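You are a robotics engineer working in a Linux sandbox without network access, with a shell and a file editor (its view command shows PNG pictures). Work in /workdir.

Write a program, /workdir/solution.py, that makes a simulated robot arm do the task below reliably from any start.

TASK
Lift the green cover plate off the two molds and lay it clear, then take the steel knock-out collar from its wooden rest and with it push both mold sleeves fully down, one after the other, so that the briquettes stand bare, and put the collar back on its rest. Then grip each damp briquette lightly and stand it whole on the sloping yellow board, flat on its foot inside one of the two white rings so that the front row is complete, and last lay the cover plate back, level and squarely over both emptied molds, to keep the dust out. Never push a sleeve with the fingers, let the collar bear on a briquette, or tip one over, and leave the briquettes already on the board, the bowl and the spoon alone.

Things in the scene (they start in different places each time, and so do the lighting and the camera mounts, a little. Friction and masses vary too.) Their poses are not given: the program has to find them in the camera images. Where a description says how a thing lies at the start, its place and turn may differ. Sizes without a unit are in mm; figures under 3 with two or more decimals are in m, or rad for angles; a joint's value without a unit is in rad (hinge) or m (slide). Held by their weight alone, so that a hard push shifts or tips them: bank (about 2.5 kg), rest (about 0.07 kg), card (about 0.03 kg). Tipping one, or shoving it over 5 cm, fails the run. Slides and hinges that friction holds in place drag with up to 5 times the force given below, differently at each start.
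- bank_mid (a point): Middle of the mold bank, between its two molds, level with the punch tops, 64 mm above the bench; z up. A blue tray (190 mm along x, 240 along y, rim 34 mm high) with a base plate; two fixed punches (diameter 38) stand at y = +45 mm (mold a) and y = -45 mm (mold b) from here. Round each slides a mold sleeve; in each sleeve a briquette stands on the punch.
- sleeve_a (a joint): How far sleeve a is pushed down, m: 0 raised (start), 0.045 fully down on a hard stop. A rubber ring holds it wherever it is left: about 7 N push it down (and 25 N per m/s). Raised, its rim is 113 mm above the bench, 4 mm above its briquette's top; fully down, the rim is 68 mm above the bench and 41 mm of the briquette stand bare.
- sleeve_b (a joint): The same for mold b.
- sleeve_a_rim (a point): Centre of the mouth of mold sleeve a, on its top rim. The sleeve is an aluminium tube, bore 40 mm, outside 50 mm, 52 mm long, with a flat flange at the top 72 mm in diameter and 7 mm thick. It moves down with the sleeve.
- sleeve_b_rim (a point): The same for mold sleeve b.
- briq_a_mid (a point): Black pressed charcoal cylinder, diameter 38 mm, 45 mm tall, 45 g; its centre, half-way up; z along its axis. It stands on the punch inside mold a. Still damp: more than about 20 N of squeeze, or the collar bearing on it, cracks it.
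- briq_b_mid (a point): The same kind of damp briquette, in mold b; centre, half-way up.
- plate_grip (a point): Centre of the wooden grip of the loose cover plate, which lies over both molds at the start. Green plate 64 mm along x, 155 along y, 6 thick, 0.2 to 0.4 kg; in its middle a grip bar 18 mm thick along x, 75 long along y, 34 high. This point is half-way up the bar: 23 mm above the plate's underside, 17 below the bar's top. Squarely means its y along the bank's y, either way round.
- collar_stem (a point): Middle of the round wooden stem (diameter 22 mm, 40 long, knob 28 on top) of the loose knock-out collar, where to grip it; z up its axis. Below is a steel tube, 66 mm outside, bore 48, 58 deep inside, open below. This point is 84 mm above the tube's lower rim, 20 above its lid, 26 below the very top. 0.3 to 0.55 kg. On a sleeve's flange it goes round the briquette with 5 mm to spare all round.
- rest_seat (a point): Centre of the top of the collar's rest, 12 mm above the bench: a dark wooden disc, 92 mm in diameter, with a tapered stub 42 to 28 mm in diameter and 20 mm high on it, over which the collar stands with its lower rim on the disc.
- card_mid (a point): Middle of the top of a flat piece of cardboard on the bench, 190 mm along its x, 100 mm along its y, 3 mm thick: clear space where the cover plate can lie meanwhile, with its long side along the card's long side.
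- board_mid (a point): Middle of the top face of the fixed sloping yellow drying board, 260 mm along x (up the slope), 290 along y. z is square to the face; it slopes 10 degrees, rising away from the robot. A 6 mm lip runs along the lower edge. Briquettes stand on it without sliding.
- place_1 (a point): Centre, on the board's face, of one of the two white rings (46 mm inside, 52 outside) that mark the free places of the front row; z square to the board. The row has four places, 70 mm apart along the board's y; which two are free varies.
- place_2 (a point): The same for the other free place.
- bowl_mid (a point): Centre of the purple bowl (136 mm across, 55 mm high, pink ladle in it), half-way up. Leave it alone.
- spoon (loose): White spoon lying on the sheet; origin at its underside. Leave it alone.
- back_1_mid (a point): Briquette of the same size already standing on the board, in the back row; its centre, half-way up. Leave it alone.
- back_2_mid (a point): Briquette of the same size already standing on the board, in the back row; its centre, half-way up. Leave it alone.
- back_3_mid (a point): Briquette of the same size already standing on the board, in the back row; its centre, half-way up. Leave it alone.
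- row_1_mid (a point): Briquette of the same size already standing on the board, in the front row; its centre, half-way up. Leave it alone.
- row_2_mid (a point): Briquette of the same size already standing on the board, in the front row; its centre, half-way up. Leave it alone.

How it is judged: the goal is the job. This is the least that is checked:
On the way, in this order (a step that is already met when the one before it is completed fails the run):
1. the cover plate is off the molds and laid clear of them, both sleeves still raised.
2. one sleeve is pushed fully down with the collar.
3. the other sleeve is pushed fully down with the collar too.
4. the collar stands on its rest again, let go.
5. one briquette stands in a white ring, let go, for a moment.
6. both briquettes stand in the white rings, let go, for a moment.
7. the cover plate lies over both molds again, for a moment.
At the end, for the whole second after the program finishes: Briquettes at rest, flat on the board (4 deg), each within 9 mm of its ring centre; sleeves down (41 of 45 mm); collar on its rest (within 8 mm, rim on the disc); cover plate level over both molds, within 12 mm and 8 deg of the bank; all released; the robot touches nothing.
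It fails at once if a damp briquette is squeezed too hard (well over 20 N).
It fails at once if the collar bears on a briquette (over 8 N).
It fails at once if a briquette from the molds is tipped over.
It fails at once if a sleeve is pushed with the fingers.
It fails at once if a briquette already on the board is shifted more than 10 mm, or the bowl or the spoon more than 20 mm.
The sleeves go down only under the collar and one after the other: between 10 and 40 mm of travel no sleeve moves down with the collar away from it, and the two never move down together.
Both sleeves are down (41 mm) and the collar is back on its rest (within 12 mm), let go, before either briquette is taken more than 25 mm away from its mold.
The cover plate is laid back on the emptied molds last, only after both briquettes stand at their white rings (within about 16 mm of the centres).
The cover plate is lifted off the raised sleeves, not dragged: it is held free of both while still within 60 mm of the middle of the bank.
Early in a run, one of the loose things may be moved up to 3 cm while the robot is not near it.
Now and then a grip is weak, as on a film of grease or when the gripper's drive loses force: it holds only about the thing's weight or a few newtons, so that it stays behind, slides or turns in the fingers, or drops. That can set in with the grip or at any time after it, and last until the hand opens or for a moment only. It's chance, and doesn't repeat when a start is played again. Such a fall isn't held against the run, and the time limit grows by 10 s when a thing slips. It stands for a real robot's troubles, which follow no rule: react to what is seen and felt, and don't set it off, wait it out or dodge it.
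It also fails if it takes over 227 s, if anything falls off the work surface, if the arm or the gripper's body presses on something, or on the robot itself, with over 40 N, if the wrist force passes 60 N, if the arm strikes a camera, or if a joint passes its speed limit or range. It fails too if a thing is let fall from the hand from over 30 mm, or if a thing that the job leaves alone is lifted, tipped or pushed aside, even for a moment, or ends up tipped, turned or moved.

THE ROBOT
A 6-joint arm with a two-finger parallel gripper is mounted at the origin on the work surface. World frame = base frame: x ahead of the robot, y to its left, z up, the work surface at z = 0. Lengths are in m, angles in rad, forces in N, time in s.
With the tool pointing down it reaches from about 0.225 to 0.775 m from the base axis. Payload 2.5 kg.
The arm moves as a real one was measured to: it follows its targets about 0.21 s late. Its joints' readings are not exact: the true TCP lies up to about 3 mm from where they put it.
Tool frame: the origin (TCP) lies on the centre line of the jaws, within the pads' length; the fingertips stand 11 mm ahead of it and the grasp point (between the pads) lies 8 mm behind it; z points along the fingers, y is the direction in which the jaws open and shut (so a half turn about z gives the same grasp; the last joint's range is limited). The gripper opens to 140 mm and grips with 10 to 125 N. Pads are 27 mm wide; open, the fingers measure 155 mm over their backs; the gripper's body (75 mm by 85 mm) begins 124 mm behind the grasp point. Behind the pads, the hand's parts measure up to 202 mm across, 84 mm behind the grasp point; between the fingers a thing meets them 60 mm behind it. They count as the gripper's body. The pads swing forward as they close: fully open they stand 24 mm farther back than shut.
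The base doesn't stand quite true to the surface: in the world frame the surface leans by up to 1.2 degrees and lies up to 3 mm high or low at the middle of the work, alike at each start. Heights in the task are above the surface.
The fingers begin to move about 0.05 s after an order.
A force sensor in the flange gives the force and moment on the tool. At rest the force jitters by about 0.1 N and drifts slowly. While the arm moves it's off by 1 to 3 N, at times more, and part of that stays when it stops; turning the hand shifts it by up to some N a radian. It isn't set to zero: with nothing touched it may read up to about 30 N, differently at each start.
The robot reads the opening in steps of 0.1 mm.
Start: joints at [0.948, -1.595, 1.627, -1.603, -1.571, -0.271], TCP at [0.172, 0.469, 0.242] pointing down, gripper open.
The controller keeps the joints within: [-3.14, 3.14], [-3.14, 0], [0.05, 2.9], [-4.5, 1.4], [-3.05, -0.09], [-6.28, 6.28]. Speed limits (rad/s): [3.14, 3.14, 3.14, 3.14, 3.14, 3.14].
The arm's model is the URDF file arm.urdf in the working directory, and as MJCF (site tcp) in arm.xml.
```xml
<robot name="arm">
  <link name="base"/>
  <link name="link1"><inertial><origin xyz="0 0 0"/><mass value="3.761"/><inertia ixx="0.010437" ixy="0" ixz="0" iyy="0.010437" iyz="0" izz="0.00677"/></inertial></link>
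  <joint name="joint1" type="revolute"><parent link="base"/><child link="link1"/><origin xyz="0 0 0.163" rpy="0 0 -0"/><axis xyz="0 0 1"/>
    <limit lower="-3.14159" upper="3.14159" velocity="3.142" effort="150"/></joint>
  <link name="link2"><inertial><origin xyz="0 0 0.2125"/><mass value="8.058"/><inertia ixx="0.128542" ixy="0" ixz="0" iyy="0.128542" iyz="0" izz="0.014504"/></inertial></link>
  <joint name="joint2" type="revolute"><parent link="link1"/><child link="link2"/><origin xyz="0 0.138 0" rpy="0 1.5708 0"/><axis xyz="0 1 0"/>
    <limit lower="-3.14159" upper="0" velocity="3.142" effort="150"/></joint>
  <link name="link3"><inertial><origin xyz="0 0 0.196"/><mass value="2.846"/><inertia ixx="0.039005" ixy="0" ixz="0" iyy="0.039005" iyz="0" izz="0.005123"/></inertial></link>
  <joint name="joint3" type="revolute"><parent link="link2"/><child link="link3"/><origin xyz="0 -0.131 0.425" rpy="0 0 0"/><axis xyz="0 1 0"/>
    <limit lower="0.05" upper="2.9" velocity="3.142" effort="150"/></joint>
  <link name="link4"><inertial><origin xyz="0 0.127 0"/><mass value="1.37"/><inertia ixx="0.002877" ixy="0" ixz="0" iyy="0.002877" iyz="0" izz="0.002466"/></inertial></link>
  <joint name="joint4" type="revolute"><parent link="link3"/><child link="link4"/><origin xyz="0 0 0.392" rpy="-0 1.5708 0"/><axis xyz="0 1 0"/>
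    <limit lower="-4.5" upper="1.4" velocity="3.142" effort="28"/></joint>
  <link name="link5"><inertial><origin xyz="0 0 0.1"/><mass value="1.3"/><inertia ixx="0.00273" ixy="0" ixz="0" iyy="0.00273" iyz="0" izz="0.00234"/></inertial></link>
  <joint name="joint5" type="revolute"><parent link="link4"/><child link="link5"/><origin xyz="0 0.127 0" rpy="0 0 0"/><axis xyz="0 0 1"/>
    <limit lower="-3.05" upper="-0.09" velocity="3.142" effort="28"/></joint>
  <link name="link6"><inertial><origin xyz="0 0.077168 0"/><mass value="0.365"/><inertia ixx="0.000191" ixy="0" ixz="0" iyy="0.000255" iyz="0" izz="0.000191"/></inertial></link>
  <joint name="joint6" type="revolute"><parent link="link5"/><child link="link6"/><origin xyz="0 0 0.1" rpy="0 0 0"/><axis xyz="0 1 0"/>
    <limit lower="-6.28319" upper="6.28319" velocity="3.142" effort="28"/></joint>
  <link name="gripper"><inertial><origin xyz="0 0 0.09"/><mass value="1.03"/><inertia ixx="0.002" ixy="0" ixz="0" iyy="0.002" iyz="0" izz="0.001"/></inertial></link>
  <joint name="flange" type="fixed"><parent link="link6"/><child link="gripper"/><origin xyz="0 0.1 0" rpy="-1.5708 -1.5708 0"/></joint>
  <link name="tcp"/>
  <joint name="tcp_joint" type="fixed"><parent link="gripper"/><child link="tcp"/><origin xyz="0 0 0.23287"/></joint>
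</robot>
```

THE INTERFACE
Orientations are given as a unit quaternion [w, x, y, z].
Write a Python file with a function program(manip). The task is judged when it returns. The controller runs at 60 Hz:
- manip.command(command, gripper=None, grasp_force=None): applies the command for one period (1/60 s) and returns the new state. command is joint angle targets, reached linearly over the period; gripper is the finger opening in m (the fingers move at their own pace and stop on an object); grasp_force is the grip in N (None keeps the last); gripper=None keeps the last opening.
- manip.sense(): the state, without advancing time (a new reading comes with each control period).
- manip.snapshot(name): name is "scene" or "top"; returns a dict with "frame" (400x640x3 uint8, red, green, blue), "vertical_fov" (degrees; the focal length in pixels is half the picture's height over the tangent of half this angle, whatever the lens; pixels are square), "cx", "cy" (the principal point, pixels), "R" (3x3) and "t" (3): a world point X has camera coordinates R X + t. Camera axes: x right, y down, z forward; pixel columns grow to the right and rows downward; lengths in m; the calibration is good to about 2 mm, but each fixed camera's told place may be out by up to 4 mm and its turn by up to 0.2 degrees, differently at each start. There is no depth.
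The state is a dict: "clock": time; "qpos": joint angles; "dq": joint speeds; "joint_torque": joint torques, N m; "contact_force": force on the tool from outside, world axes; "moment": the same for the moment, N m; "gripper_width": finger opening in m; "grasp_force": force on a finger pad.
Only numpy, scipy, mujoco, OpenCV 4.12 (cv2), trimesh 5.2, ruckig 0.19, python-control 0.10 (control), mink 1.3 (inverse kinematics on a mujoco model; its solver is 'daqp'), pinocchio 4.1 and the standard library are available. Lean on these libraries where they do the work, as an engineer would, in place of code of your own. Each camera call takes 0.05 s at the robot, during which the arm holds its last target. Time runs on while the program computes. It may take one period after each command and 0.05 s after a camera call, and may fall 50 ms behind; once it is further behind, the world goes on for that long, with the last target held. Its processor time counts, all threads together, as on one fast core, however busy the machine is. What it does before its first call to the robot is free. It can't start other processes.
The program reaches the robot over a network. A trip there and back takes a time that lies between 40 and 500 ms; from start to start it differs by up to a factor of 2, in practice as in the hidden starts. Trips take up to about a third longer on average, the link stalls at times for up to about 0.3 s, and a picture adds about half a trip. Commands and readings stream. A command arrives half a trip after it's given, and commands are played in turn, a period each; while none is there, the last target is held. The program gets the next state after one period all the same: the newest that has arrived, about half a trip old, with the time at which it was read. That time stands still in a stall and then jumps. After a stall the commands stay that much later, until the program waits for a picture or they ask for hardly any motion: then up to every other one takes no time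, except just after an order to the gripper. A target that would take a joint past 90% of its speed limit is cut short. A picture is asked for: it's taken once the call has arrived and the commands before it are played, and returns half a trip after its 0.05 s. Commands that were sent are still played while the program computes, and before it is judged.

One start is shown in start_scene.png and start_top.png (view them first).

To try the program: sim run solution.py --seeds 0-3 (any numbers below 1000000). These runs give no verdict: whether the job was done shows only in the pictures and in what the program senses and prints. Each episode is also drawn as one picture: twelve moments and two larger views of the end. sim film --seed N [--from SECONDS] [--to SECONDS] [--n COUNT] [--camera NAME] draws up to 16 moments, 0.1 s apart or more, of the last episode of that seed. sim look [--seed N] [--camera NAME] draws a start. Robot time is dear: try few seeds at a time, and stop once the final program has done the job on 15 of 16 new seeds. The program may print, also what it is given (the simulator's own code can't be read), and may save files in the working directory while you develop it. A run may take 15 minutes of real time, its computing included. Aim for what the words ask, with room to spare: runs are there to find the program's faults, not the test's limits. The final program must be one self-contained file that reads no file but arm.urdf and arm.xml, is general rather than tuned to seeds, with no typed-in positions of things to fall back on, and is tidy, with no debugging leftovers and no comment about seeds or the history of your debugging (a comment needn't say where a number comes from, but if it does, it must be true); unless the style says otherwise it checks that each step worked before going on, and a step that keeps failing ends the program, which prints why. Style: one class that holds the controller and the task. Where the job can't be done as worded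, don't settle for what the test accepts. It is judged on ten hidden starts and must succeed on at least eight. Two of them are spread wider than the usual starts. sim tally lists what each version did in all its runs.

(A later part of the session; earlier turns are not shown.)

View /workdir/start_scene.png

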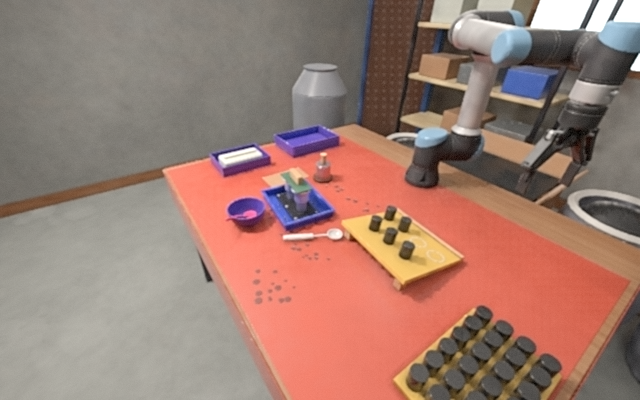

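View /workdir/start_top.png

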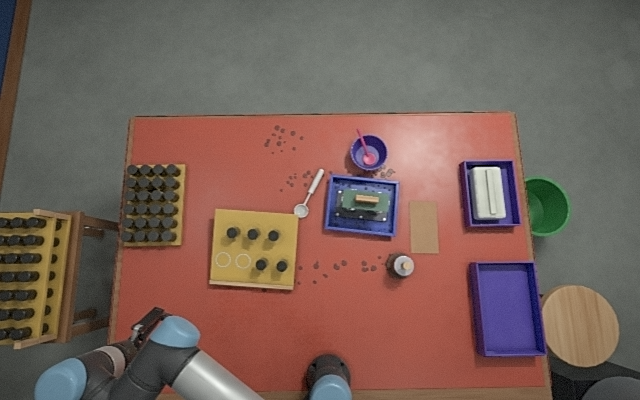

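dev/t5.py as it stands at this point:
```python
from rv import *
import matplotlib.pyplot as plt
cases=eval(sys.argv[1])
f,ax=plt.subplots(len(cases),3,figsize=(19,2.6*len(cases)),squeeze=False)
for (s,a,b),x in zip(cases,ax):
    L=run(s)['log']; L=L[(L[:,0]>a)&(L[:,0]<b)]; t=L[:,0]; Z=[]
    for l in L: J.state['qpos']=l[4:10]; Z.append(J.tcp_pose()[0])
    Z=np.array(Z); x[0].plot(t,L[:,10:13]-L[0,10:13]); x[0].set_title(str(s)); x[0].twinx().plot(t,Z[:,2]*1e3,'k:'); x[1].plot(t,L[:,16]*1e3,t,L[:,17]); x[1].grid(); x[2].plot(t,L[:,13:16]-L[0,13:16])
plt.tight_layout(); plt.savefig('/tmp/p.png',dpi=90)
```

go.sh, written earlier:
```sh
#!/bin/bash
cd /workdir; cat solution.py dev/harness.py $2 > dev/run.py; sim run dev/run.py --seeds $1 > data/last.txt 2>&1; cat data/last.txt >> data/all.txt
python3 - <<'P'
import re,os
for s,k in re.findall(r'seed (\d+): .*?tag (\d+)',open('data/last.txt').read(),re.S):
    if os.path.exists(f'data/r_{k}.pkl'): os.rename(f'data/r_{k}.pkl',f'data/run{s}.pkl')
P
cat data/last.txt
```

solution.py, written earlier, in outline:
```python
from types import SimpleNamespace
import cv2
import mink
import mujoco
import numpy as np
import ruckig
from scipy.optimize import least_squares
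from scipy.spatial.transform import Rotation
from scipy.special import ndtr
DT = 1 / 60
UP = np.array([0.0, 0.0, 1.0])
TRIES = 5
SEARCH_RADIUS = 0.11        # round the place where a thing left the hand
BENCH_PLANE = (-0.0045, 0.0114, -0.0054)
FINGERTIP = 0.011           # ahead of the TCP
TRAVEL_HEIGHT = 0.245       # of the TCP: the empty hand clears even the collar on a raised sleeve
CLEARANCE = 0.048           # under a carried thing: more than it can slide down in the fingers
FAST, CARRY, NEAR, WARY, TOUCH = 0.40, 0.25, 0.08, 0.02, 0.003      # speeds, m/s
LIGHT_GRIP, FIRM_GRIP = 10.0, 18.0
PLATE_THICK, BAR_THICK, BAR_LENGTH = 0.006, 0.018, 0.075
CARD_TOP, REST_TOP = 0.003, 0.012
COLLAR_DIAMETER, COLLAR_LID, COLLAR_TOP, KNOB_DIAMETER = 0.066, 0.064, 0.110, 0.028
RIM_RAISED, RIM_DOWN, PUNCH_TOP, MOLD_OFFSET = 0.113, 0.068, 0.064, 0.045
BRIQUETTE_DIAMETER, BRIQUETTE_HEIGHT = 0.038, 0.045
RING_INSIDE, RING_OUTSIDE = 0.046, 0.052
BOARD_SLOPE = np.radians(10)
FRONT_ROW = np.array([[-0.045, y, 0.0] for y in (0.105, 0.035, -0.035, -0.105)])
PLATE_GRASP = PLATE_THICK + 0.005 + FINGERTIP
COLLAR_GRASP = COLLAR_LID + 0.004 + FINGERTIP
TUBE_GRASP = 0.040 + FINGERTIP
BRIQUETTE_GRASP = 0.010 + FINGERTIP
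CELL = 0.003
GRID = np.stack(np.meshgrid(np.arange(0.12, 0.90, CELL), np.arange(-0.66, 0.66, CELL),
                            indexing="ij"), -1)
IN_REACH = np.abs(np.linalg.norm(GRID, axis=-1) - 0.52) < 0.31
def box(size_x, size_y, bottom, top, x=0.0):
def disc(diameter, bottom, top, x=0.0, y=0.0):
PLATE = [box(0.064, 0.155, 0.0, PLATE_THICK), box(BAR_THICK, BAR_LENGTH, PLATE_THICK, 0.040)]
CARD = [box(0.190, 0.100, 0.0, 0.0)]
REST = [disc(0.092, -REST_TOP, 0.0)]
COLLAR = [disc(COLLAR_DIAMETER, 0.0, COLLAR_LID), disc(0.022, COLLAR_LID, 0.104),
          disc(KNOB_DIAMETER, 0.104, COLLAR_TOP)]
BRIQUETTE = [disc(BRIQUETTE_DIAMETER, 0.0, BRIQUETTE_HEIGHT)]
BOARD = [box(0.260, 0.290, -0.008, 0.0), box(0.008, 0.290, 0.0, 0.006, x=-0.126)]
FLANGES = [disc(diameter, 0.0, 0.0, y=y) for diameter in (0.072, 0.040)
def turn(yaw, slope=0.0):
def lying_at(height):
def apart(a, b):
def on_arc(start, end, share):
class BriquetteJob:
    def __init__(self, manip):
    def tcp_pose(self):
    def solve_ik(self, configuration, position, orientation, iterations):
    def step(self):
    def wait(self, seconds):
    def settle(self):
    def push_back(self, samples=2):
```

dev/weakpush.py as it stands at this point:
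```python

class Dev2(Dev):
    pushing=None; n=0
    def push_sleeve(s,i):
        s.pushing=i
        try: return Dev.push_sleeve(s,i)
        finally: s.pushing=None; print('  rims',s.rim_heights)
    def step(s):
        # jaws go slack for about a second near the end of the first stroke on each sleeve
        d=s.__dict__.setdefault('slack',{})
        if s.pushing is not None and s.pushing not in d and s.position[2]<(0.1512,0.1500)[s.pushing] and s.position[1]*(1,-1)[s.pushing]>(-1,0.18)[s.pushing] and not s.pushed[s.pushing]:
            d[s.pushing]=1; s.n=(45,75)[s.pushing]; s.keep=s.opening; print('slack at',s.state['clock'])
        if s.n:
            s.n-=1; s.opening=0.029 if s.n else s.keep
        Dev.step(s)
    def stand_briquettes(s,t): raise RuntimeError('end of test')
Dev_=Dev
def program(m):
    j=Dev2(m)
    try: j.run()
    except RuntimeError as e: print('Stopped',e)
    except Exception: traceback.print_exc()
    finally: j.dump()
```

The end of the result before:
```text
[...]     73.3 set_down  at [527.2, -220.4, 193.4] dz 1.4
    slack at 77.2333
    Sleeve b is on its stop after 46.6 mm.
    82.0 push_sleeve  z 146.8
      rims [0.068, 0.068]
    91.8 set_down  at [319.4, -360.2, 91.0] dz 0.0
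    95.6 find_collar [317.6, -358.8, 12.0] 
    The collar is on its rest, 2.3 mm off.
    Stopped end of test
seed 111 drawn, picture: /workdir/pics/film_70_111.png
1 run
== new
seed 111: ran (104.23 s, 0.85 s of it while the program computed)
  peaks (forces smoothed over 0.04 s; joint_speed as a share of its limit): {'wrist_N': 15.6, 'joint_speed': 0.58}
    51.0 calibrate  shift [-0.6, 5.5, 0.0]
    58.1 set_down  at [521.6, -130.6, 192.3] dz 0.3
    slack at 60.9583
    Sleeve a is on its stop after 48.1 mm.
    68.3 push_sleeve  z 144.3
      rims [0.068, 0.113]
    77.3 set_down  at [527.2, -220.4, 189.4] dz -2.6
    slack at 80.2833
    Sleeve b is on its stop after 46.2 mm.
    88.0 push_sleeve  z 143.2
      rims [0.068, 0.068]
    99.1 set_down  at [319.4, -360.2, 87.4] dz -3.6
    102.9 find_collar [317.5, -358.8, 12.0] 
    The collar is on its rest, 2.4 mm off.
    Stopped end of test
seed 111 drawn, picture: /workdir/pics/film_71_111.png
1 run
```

```bash
cd /workdir && cat > dev/shortpush.py <<'E'

class Dev2(Dev):
    pushing=None; armed=False
    def push_sleeve(s,i):
        s.pushing=i
        try: return Dev.push_sleeve(s,i)
        finally: s.pushing=None; print('  %.1f rims'%s.state['clock'],s.rim_heights)
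    def move(s,p,orientation=None,speed=FAST,until=None):
        d=s.__dict__.setdefault('cut',{})
        if s.pushing is not None and speed==TOUCH and until is None and s.pushing not in d:
            d[s.pushing]=1
            Dev.move(s,np.r_[p[:2],p[2]+(0.0005,0.0012)[s.pushing]],speed=TOUCH); s.settle()
            raise InterruptedError('forced early end')
        return Dev.move(s,p,orientation,speed,until)
    def stand_briquettes(s,t): raise RuntimeError('end of test')
def program(m):
    j=Dev2(m)
    try: j.run()
    except RuntimeError as e: print('Stopped',e)
    except Exception: traceback.print_exc()
    finally: j.dump()
E
cat dev/before_drag.py dev/harness.py dev/shortpush.py > dev/old.py
(sim run dev/old.py --seeds 111 > /tmp/old.txt 2>&1 ; dev/go.sh 111 dev/shortpush.py > /tmp/new.txt)
for f in old new; do echo == $f; cat /tmp/$f.txt | sed -n '1,2p;/calibrate/,$p'; done
```

```text
== old
seed 111: ran (127.89 s, 1.32 s of it while the program computed)
  peaks (forces smoothed over 0.04 s; joint_speed as a share of its limit): {'wrist_N': 13.71, 'joint_speed': 0.58}
    51.3 calibrate  shift [-0.6, 5.5, 0.0]
    58.4 set_down  at [521.6, -130.6, 192.3] dz 0.3
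      62.2 rims [np.float64(0.0714163877051787), 0.113]
    Collar: forced early end.
    65.9 find_collar [521.2, -130.8, 71.4] 
    78.0 set_down  at [521.6, -130.6, 150.8] dz 0.3
    Sleeve a is on its stop after 3.0 mm.
    81.8 push_sleeve  z 147.7
      81.8 rims [0.068, 0.113]
    89.6 set_down  at [527.2, -220.4, 192.7] dz 0.7
      93.3 rims [0.068, np.float64(0.07215146353739639)]
    Collar: forced early end.
    96.9 find_collar [526.3, -220.5, 72.2] 
    109.0 set_down  at [527.2, -220.4, 151.5] dz 0.4
    Sleeve b is on its stop after 3.9 mm.
    113.2 push_sleeve  z 147.6
      113.2 rims [0.068, 0.068]
    122.7 set_down  at [319.4, -360.2, 91.8] dz 0.8
    126.5 find_collar [318.2, -358.2, 12.0] 
    The collar is on its rest, 2.3 mm off.
    Stopped end of test
seed 111 drawn, picture: /workdir/pics/film_72_111.png
1 run
== new
seed 111: ran (142.82 s, 1.18 s of it while the program computed)
  peaks (forces smoothed over 0.04 s; joint_speed as a share of its limit): {'wrist_N': 14.98, 'joint_speed': 0.58}
    66.0 calibrate  shift [-0.6, 5.5, 0.0]
    73.0 set_down  at [521.5, -130.6, 192.3] dz 0.3
      76.8 rims [np.float64(0.07141886107814287), 0.113]
    Collar: forced early end.
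    80.4 find_collar [521.0, -130.9, 71.4] 
    92.5 set_down  at [521.5, -130.6, 150.8] dz 0.4
    Sleeve a is on its stop after 3.2 mm.
    96.7 push_sleeve  z 147.6
      96.7 rims [0.068, 0.113]
    104.5 set_down  at [527.1, -220.5, 192.7] dz 0.7
      108.2 rims [0.068, np.float64(0.07218132293197412)]
    Collar: forced early end.
    111.8 find_collar [526.2, -220.5, 72.2] 
    123.8 set_down  at [527.1, -220.5, 151.5] dz 0.4
    Sleeve b is on its stop after 4.0 mm.
    128.1 push_sleeve  z 147.6
      128.1 rims [0.068, 0.068]
    137.7 set_down  at [318.4, -364.6, 91.8] dz 0.8
    141.4 find_collar [317.1, -362.7, 12.0] 
    The collar is on its rest, 2.3 mm off.
    Stopped end of test
seed 111 drawn, picture: /workdir/pics/film_73_111.png
1 run
```

```bash
cd /workdir && cat dev/rv.py; python3 - <<'E'
import pickle,cv2,numpy as np
d=pickle.load(open('data/run111.pkl','rb'))
print([(round(v[0],1),v[1]) for v in d['views']])
f=cv2.imread('pics/film_67_111.png'); print(f.shape)
cv2.imwrite('/tmp/a.png',np.hstack([cv2.resize(f[830:930,820:930],None,fx=6,fy=6,interpolation=cv2.INTER_CUBIC),cv2.resize(f[865:965,300:410],None,fx=6,fy=6,interpolation=cv2.INTER_CUBIC)]))
t=[cv2.resize(f[225*(k//4)+40:225*(k//4)+130,300*(k%4)+105:300*(k%4)+175],None,fx=4.5,fy=4.5,interpolation=cv2.INTER_CUBIC) for k in range(4,12)]
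cv2.imwrite('/tmp/b.png',np.vstack([np.hstack(t[:4]),np.hstack(t[4:])]))
E
sim film --seed 111 --from 80 --to 81 --n 1 --camera scene
```

View /tmp/a.png

View /tmp/b.png

```text
import sys,pickle; sys.path[:0]=['/workdir','/workdir/dev']
import os; os.chdir('/workdir')
from util import save,up
from solution import *
np.set_printoptions(precision=2,suppress=True,linewidth=200)
class M:
    def sense(s): return dict(qpos=np.array([0.948,-1.595,1.627,-1.603,-1.571,-0.271]),gripper_width=.14,contact_force=np.zeros(3),clock=0,grasp_force=0)
def run(s): return pickle.load(open(f'data/run{s}.pkl','rb'))
def mk(v):
    t,c,eye,mat,im=v; rgb=im.astype(np.float32)/1020
    return SimpleNamespace(t=t,cam=c,eye=eye,matrix=mat,rgb=rgb,hsv=cv2.cvtColor(rgb,cv2.COLOR_RGB2HSV),ycc=cv2.GaussianBlur(cv2.cvtColor(rgb,cv2.COLOR_RGB2YCrCb),(0,0),.6))
J=BriquetteJob(M())
def crop(v,p,shape=None,pose=None,r=32,k=6):
    lo=(J.project(v,np.array(p))-r).astype(int); im=np.clip(up(v.rgb[lo[1]:lo[1]+2*r,lo[0]:lo[0]+2*r]*255,k),0,255).astype(np.uint8)
    if shape:
        for o in J.outlines(v,shape,*pose): cv2.polylines(im,[(((o-lo+.5)*k-.5)*16).astype(np.int32)],True,(0,255,255),1,cv2.LINE_AA,4)
    return im
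def mont(ims,n=4):
    ims=ims+[ims[0]*0]*(-len(ims)%n); return np.vstack([np.hstack(ims[i:i+n]) for i in range(0,len(ims),n)])
def sheet(s):
    ims=[]
    for v in map(mk,run(s)['views']):
        im=np.ascontiguousarray(up(v.rgb[90:330,160:500]*255,1.2).clip(0,255).astype(np.uint8)); cv2.putText(im,'%.1f'%v.t,(5,20),0,.6,(255,255,255),2); ims.append(im)
    return mont(ims)
def plot(s,a=0,b=999):
    import matplotlib.pyplot as plt
    L=run(s)['log']; L=L[(L[:,0]>a)&(L[:,0]<b)]; t=L[:,0]; f,ax=plt.subplots(4,1,figsize=(18,12),sharex=True)
    ax[0].plot(t,L[:,1:4]); ax[1].plot(t,L[:,10:13]-L[0,10:13]); ax[2].plot(t,L[:,13:16]-L[0,13:16]); ax[3].plot(t,L[:,16]*1e3,t,L[:,17],t,L[:,18]*1e3)
    for x in ax: x.grid()
    plt.tight_layout(); plt.savefig('/tmp/p.png',dpi=90)
[(0.0, 'top'), (0.0, 'scene'), (3.3, 'top'), (20.4, 'top'), (22.4, 'top'), (36.9, 'top'), (62.1, 'top'), (80.0, 'top'), (111.4, 'top'), (141.0, 'top')]
(1125, 1200, 3)
picture: /workdir/pics/part_5_111.png
```

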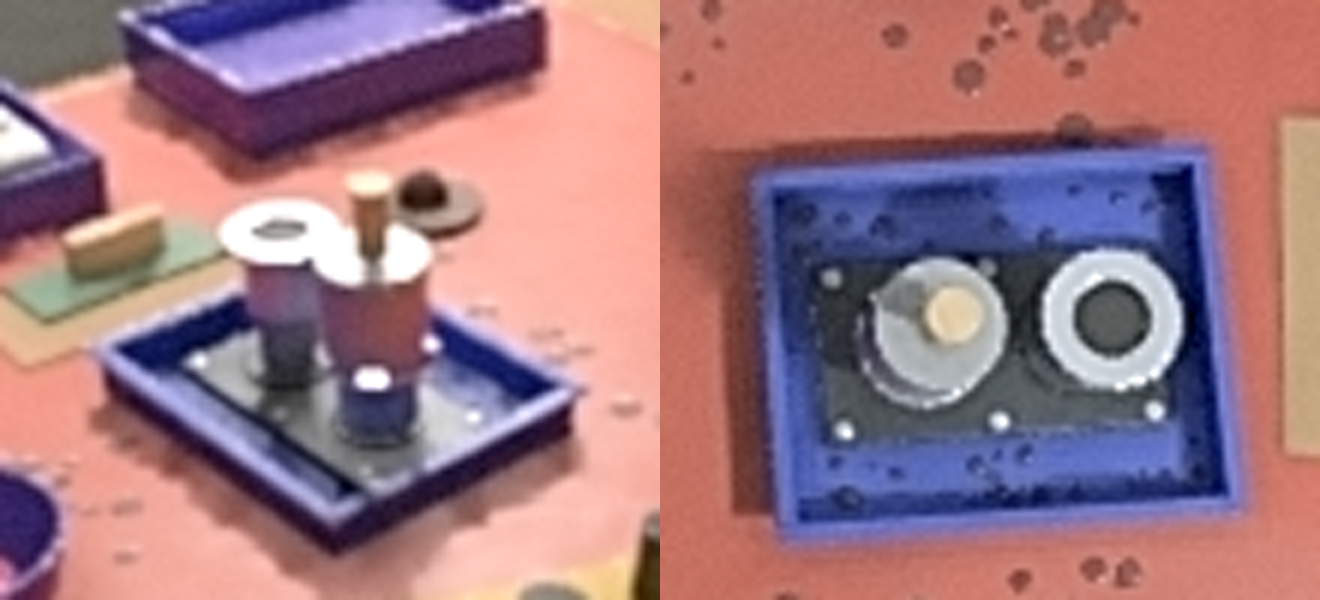

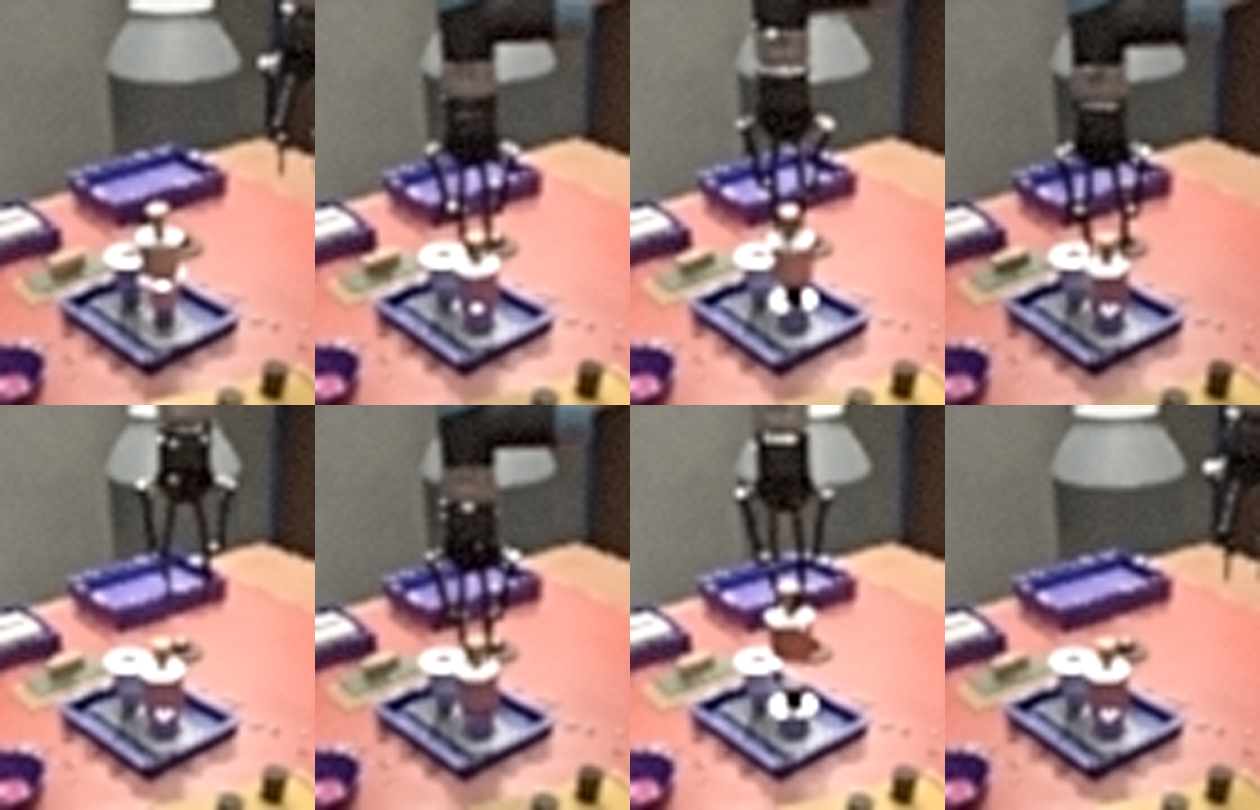

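```bash
cd /workdir && sed -i 's/(0.0005,0.0012)/(-0.0001,-0.0003)/' dev/shortpush.py
cat dev/before_drag.py dev/harness.py dev/shortpush.py > dev/old.py
(sim run dev/old.py --seeds 111 > /tmp/old.txt 2>&1 ; dev/go.sh 111 dev/shortpush.py > /tmp/new.txt)
for f in old new; do echo == $f; cat /tmp/$f.txt | sed -n '1,2p;/calibrate/,$p'; done
```

```text
== old
seed 111: ran (137.31 s, 1.0 s of it while the program computed)
  peaks (forces smoothed over 0.04 s; joint_speed as a share of its limit): {'wrist_N': 8.97, 'joint_speed': 0.58}
    49.6 calibrate  shift [-0.6, 5.6, 0.0]
    56.8 set_down  at [521.6, -130.5, 192.4] dz 0.4
      60.7 rims [np.float64(0.07080093000052136), 0.113]
    Collar: forced early end.
    64.4 find_collar [521.1, -130.8, 70.8] 
    76.4 set_down  at [521.6, -130.5, 150.2] dz 0.4
      77.4 rims [np.float64(0.07099575826887657), 0.113]
    Collar: the sleeve did not reach its stop.
    81.1 find_collar [521.3, -130.5, 71.0] 
    Collar: the jaws did not take hold.
    88.6 find_collar [521.3, -130.5, 71.0] 
    100.7 set_down  at [521.6, -130.5, 150.4] dz 0.4
      101.6 rims [np.float64(0.07118531317773098), 0.113]
    Collar: the sleeve did not reach its stop.
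    105.3 find_collar [521.5, -130.3, 71.2] 
    117.3 set_down  at [521.6, -130.5, 150.5] dz 0.3
    Sleeve a is on its stop after 2.4 mm.
    120.5 push_sleeve  z 148.2
      120.5 rims [0.068, 0.113]
    128.2 set_down  at [527.1, -220.4, 193.1] dz 1.1
      132.3 rims [0.068, np.float64(0.07066535058901903)]
    Collar: forced early end.
    135.9 find_collar [526.1, -220.3, 70.7] 
    Stopped the sleeves could not be knocked out and the collar put back
seed 111 drawn, picture: /workdir/pics/film_74_111.png
1 run
== new
seed 111: ran (151.35 s, 1.22 s of it while the program computed)
  peaks (forces smoothed over 0.04 s; joint_speed as a share of its limit): {'wrist_N': 15.01, 'joint_speed': 0.58}
    66.0 calibrate  shift [-0.6, 5.5, 0.0]
    73.0 set_down  at [521.6, -130.6, 192.3] dz 0.3
      76.9 rims [np.float64(0.07081801021256016), 0.113]
    Collar: forced early end.
    80.6 find_collar [521.2, -130.9, 70.8] 
    Collar: the jaws did not take hold.
    88.2 find_collar [521.2, -130.9, 70.8] 
    100.3 set_down  at [521.6, -130.6, 150.2] dz 0.3
    Sleeve a is on its stop after 2.5 mm.
    104.6 push_sleeve  z 147.6
      104.6 rims [0.068, 0.113]
    112.3 set_down  at [527.2, -220.4, 192.7] dz 0.7
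      116.4 rims [0.068, np.float64(0.07066121941318713)]
    Collar: forced early end.
    120.0 find_collar [526.2, -220.4, 70.7] 
    132.1 set_down  at [527.2, -220.4, 150.0] dz 0.4
    Sleeve b is on its stop after 2.4 mm.
    136.5 push_sleeve  z 147.6
      136.5 rims [0.068, 0.068]
    146.2 set_down  at [318.4, -364.6, 91.8] dz 0.8
    150.0 find_collar [317.1, -362.8, 12.0] 
    The collar is on its rest, 2.3 mm off.
    Stopped end of test
seed 111 drawn, picture: /workdir/pics/film_75_111.png
1 run
```

```bash
cd /workdir && sed -n '1,/calibrate/p' /tmp/new.txt; grep -n -B14 "66.0 calibrate" data/all.txt | head -20
```

```text
seed 111: ran (151.35 s, 1.22 s of it while the program computed)
  peaks (forces smoothed over 0.04 s; joint_speed as a share of its limit): {'wrist_N': 15.01, 'joint_speed': 0.58}
  printed:
    tag 5186937
    0.0 find_plate [524.7, -181.1, 113.0] yaw3.6/z0.0 
    0.0 find_card [559.0, -396.7, 3.0] yaw-1.8/z0.0 
    0.0 find_collar_on_rest [319.4, -360.2, 12.0] 
    0.0 find_board [580.3, 216.6, 43.0] yaw-6.3/z10.0 [0.0, 3000.0] 
    3.9 find_plate [524.9, -181.2, 113.0] yaw3.8/z0.0 
    16.9 set_down  at [559.0, -396.7, 26.1] dz 1.1
    21.0 find_plate [551.3, -402.1, 3.0] yaw88.1/z0.0 
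    The cover plate lies on the card, 9.4 mm and 0.1 deg off.
    22.9 find_collar_on_rest [319.4, -360.2, 12.0] 
    22.9 find_molds [525.0, -181.0, 0.0] yaw3.5/z0.0 
    Collar: it slid out of the fingers.
    37.4 find_collar [318.4, -364.6, 12.0] 
    59.3 set_down  at [522.2, -136.1, 192.0] dz 0.0
    62.6 find_collar [522.8, -141.7, 113.0] 
    66.0 calibrate  shift [-0.6, 5.5, 0.0]
1514-    0.0 find_plate [524.7, -181.1, 113.0] yaw3.6/z0.0 
1515-    0.0 find_card [559.0, -396.7, 3.0] yaw-1.8/z0.0 
1516-    0.0 find_collar_on_rest [319.4, -360.2, 12.0] 
1517-    0.0 find_board [580.3, 216.6, 43.0] yaw-6.3/z10.0 [0.0, 3000.0] 
1518-    3.8 find_plate [525.0, -181.2, 113.0] yaw3.8/z0.0 
1519-    16.8 set_down  at [559.0, -396.7, 26.1] dz 1.1
1520-    20.9 find_plate [551.4, -402.3, 3.0] yaw87.9/z0.0 
1521-    The cover plate lies on the card, 9.3 mm and 0.3 deg off.
1522-    22.9 find_collar_on_rest [319.4, -360.2, 12.0] 
1523-    22.9 find_molds [525.0, -181.0, 0.0] yaw3.5/z0.0 
1524-    Collar: it slid out of the fingers.
1525-    37.3 find_collar [318.4, -364.6, 12.0] 
1526-    59.3 set_down  at [522.2, -136.1, 192.0] dz 0.0
1527-    62.6 find_collar [522.8, -141.6, 113.0] 
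1528:    66.0 calibrate  shift [-0.6, 5.5, 0.0]
--
1555-    0.0 find_plate [524.7, -181.1, 113.0] yaw3.6/z0.0 
1556-    0.0 find_card [559.0, -396.7, 3.0] yaw-1.8/z0.0 
1557-    0.0 find_collar_on_rest [319.4, -360.2, 12.0] 
1558-    0.0 find_board [580.3, 216.6, 43.0] yaw-6.3/z10.0 [0.0, 3000.0]
```

```bash
cd /workdir/dev && python3 t5.py "[(111,25,36),(111,40,52)]"
```

View /tmp/p.png

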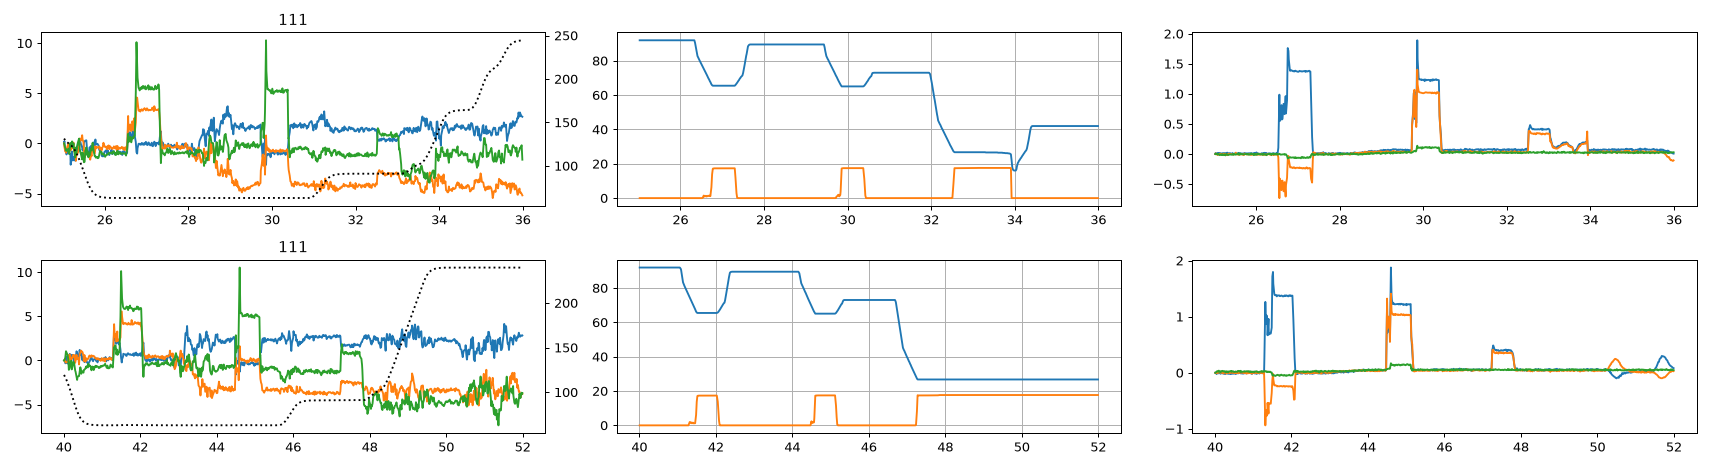

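```bash
cd /workdir && sed -n '/def push_sleeve/,/def use_collar/p' solution.py; md5sum solution.py && sim run solution.py --seeds 200-207 2>&1 | tee dev/acc3.txt
```

```text
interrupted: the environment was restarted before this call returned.
```

Call bash:
```json
{"restart": true}
```

```bash
cd /workdir; md5sum solution.py; diff dev/before_drag.py solution.py; python3 -c "import solution; print('imports')"; cat dev/acc3.txt; pgrep -af "sim run"; ls -t pics | head -4; timeout 30 sim tally | tail -25
```

```text
d0f9c024a66649a09def9d3771c9b197  solution.py
127a128
>         self.drags = [-np.inf, -np.inf]     # the highest steady force reading while each sleeve slid
754c755,761
<         """Pushes a sleeve onto its stop with the held collar."""
---
>         """Pushes a sleeve onto its stop with the held collar.
> 
>         The stop shows as a force well above the sleeve's drag, at the end of its travel."""
>         def blocked():
>             self.drags[index] = max(self.drags[index], self.push_back(30))
>             return self.push_back() > free + 42
> 
763,764c770
<             stopped = self.move(bottom + 0.004 * UP, speed=0.015,
<                                 until=lambda: self.push_back() > free + 42)
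---
>             stopped = self.move(bottom + 0.004 * UP, speed=0.015, until=blocked)
767c773
<                 limit = self.push_back(12) + 5.0
---
>                 limit = min(self.drags[index] + 6.0, free + 46)
imports
film_75_111.png
film_74_111.png
part_5_111.png
film_73_111.png
versions 1-11: 47 runs
version 12, dev/run.py: 2 runs, on seeds 20-21; peak wrist force 32 N, highest fall 22 mm, largest shift of a thing to be left alone 0 mm
version 13, solution.py: 8 runs, on seeds 100-107; peak wrist force 15 N, highest fall 0 mm, largest shift of a thing to be left alone 1 mm
version 14, solution.py: 10 runs, on seeds 103,105,108-115; peak wrist force 14 N, highest fall 0 mm, largest shift of a thing to be left alone 1 mm
version 15, dev/run.py: 1 runs, on seeds 111; peak wrist force 14 N, highest fall 0 mm, largest shift of a thing to be left alone 0 mm
version 16, dev/run.py: 1 runs, on seeds 111; peak wrist force 14 N, highest fall 0 mm, largest shift of a thing to be left alone 0 mm
version 17, dev/old.py: 1 runs, on seeds 111; peak wrist force 13 N, highest fall 0 mm, largest shift of a thing to be left alone 0 mm
version 18, dev/run.py: 1 runs, on seeds 111; peak wrist force 16 N, highest fall 0 mm, largest shift of a thing to be left alone 0 mm
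version 19, dev/old.py: 1 runs, on seeds 111; peak wrist force 14 N, highest fall 0 mm, largest shift of a thing to be left alone 0 mm
version 20, dev/run.py: 1 runs, on seeds 111; peak wrist force 15 N, highest fall 0 mm, largest shift of a thing to be left alone 0 mm
version 21, dev/old.py: 1 runs, on seeds 111; peak wrist force 9 N, highest fall 0 mm, largest shift of a thing to be left alone 0 mm
version 22, dev/run.py: 1 runs, on seeds 111; peak wrist force 15 N, highest fall 0 mm, largest shift of a thing to be left alone 0 mm
version 23, solution.py as it stands: 4 runs, on seeds 200-203; peak wrist force 15 N, highest fall 0 mm, largest shift of a thing to be left alone 0 mm
```

```bash
cd /workdir && (timeout 620 sim run solution.py --seeds 204-207 > dev/acc4.txt 2>&1 &) ; for s in 200 201 202 203; do timeout 35 sim film --seed $s --n 4 --camera top 2>&1 | tail -2; done
```

```text
picture: /workdir/pics/part_6_200.png
picture: /workdir/pics/part_7_201.png
picture: /workdir/pics/part_8_202.png
picture: /workdir/pics/part_9_203.png
```

```bash
cd /workdir && python3 -c "
import cv2,numpy as np
ims=[cv2.imread(f'pics/part_{k}_{s}.png') for k,s in zip((6,7,8,9),(200,201,202,203))]
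print([i.shape for i in ims]); cv2.imwrite('/tmp/e.png',np.vstack(ims))"
```

View /tmp/e.png

```text
[(900, 1200, 3), (900, 1200, 3), (900, 1200, 3), (900, 1200, 3)]
```

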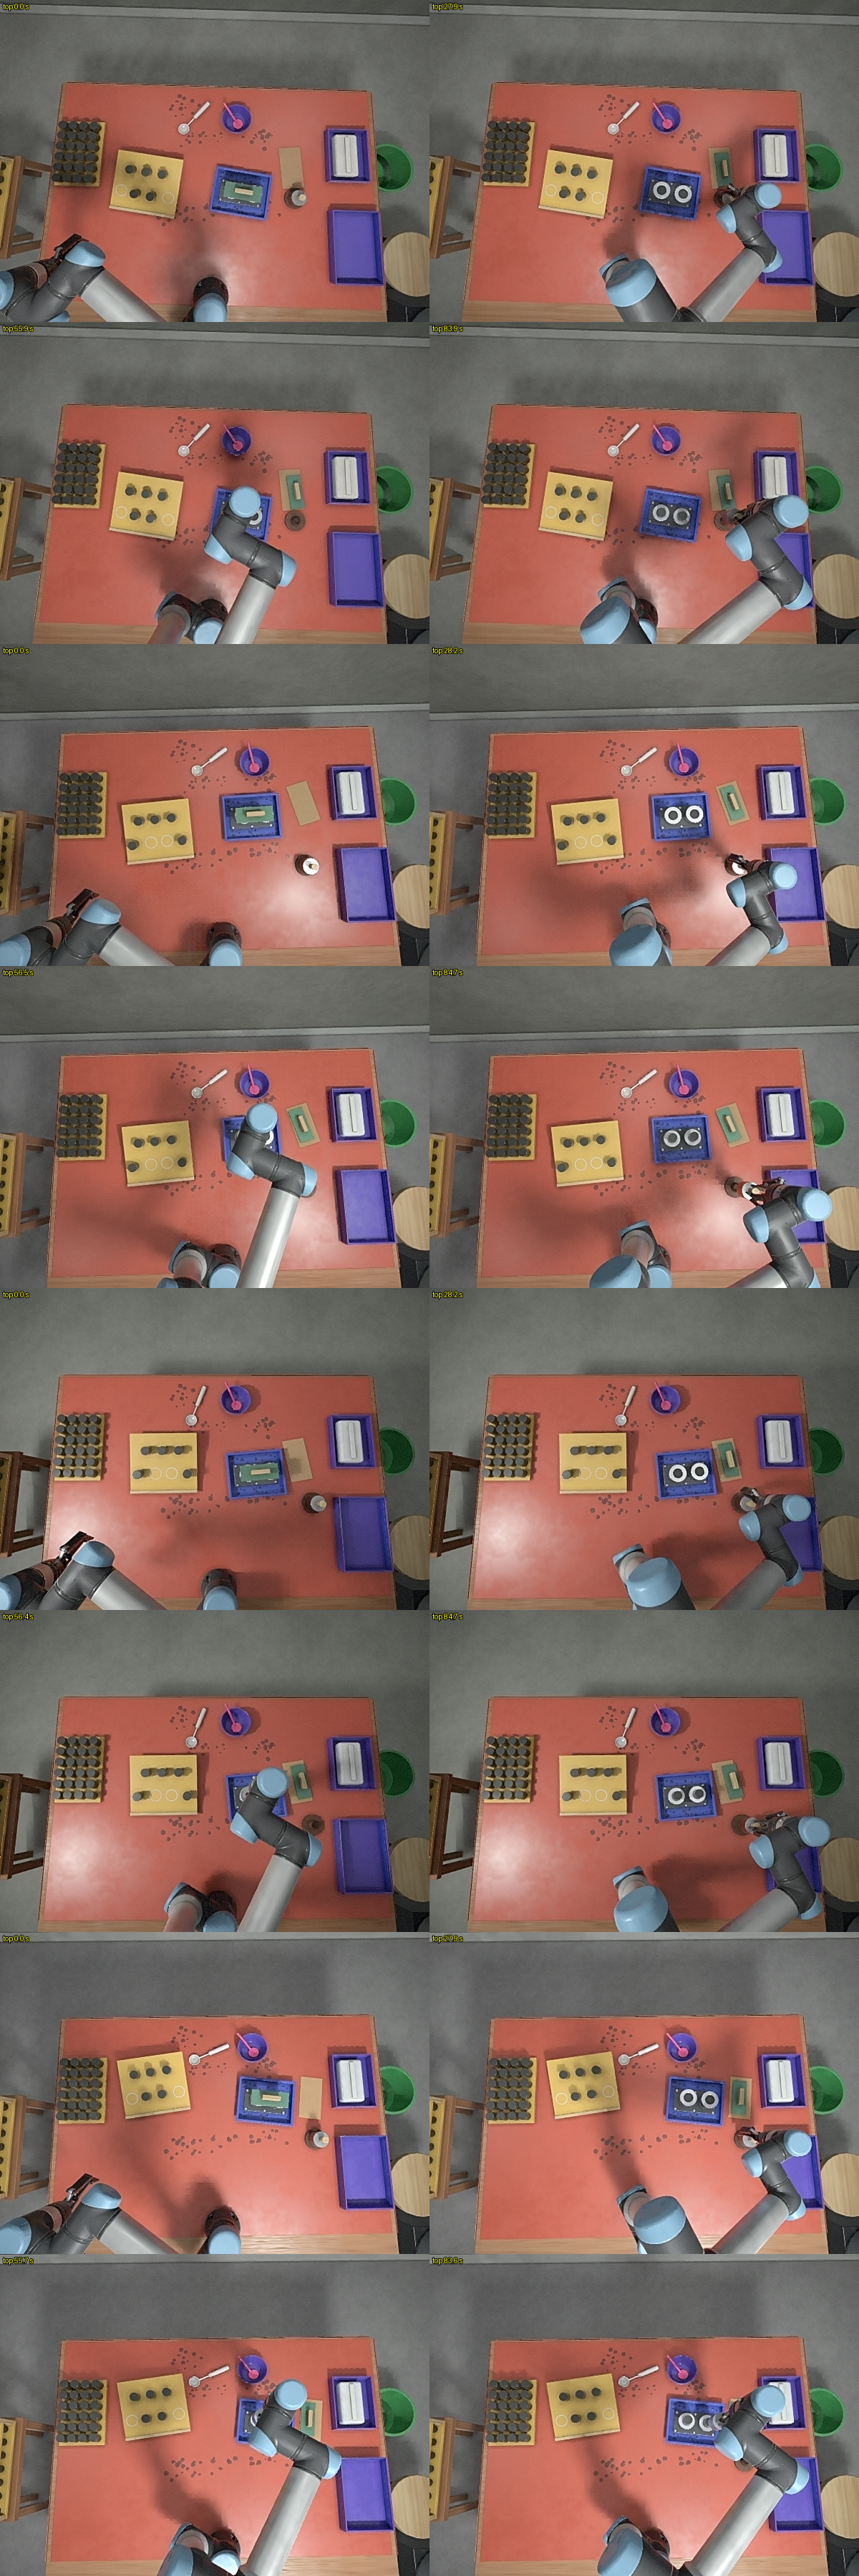

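```bash
cd /workdir && for i in $(seq 112); do pgrep -f "sim run" >/dev/null && ! grep -q "^4 run" dev/acc4.txt || break; sleep 5; done; cat dev/acc4.txt
```

```text
seed 204: ran (157.76 s, 1.57 s of it while the program computed)
  peaks (forces smoothed over 0.04 s; joint_speed as a share of its limit): {'wrist_N': 13.63, 'joint_speed': 0.57}
  printed:
    The cover plate lies on the card, 3.2 mm and 0.7 deg off.
    Sleeve a is on its stop after 44.9 mm.
    Sleeve b is on its stop after 44.9 mm.
    The collar is on its rest, 3.3 mm off.
    A briquette stands in its ring, 2.4 mm off.
    A briquette stands in its ring, 0.3 mm off.
    The cover plate lies over the molds, 1.7 mm and 0.0 deg off.
    Job done.
seed 205: ran (156.57 s, 1.72 s of it while the program computed)
  peaks (forces smoothed over 0.04 s; joint_speed as a share of its limit): {'wrist_N': 25.8, 'joint_speed': 0.6}
  printed:
    The cover plate lies on the card, 1.5 mm and 0.1 deg off.
    Sleeve a is on its stop after 43.4 mm.
    Sleeve b is on its stop after 43.4 mm.
    The collar is on its rest, 3.2 mm off.
    A briquette stands in its ring, 2.5 mm off.
    A briquette stands in its ring, 0.6 mm off.
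    The cover plate lies over the molds, 3.2 mm and 0.3 deg off.
    Job done.
seed 206: ran (157.91 s, 1.85 s of it while the program computed)
  peaks (forces smoothed over 0.04 s; joint_speed as a share of its limit): {'wrist_N': 13.93, 'joint_speed': 0.68}
  printed:
    The cover plate lies on the card, 5.7 mm and 0.5 deg off.
    Sleeve a is on its stop after 44.3 mm.
    Sleeve b is on its stop after 44.9 mm.
    The collar is on its rest, 1.8 mm off.
    A briquette stands in its ring, 1.2 mm off.
    A briquette stands in its ring, 0.6 mm off.
    Cover plate: it slid out of the fingers.
    The cover plate lies over the molds, 0.7 mm and 1.7 deg off.
    Job done.
seed 207: ran (161.18 s, 1.71 s of it while the program computed)
  peaks (forces smoothed over 0.04 s; joint_speed as a share of its limit): {'wrist_N': 15.16, 'joint_speed': 0.65}
  printed:
    The cover plate lies on the card, 4.2 mm and 0.0 deg off.
    Sleeve a is on its stop after 44.9 mm.
    Sleeve b is on its stop after 44.9 mm.
    The collar is on its rest, 2.6 mm off.
    A briquette stands in its ring, 1.2 mm off.
    A briquette stands in its ring, 0.7 mm off.
    The cover plate lies over the molds, 4.0 mm and 1.3 deg off.
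    Job done.
seed 204 drawn, picture: /workdir/pics/film_83_204.png
seed 205 drawn, picture: /workdir/pics/film_83_205.png
seed 206 drawn, picture: /workdir/pics/film_83_206.png
seed 207 drawn, picture: /workdir/pics/film_83_207.png
4 run
```

```bash
cd /workdir && python3 -c "
import cv2,numpy as np
t=[cv2.resize(cv2.imread(f'pics/film_83_{s}.png')[790:1030,160:480],None,fx=1.9,fy=1.9,interpolation=cv2.INTER_CUBIC) for s in range(204,208)]
cv2.imwrite('/tmp/e.png',np.vstack([np.hstack(t[:2]),np.hstack(t[2:])]))"; md5sum solution.py; timeout 20 sim tally | tail -2; grep -n -i -E "seed|debug|pickle|open\(" solution.py
```

View /tmp/e.png

```text
d0f9c024a66649a09def9d3771c9b197  solution.py
version 22, dev/run.py: 1 runs, on seeds 111; peak wrist force 15 N, highest fall 0 mm, largest shift of a thing to be left alone 0 mm
version 23, solution.py as it stands: 8 runs, on seeds 200-207; peak wrist force 26 N, highest fall 0 mm, largest shift of a thing to be left alone 0 mm
```

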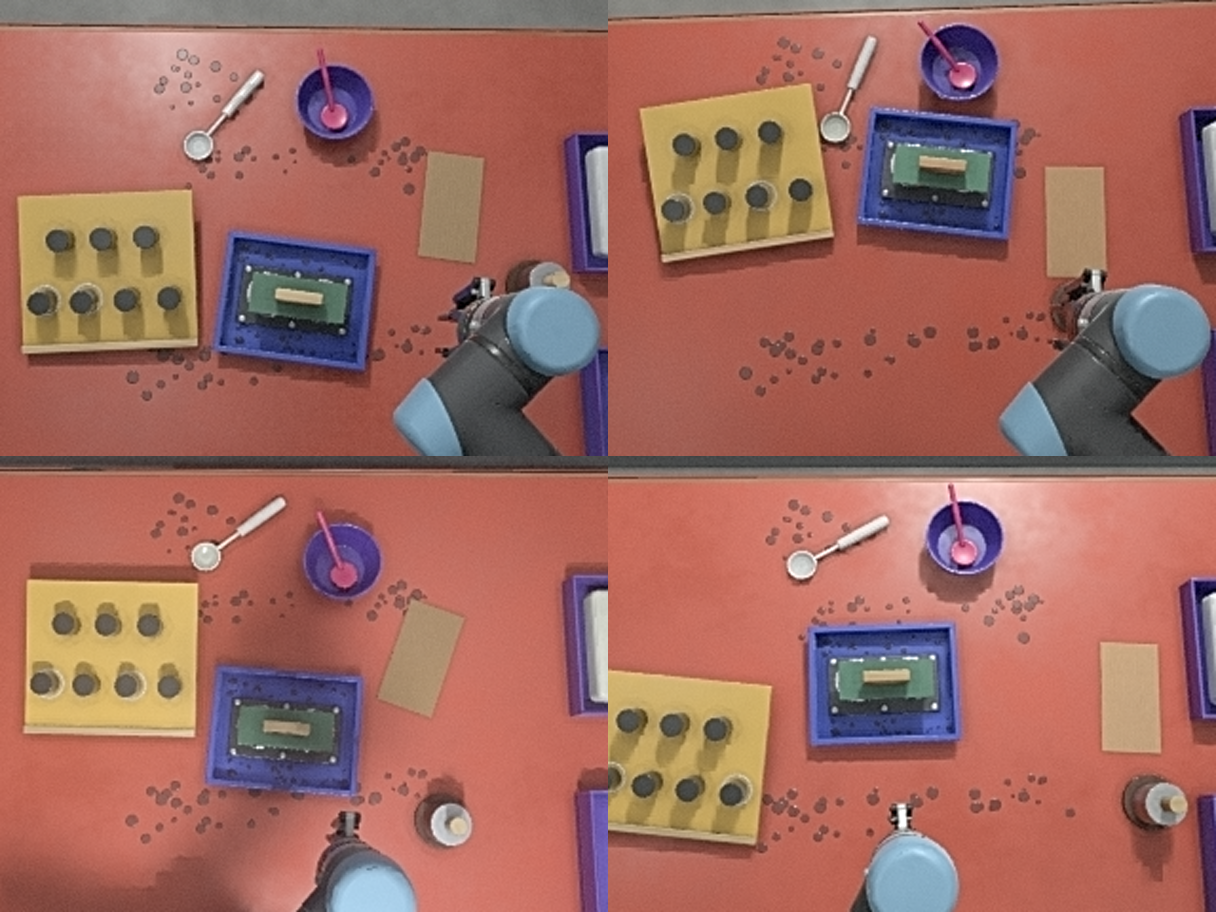

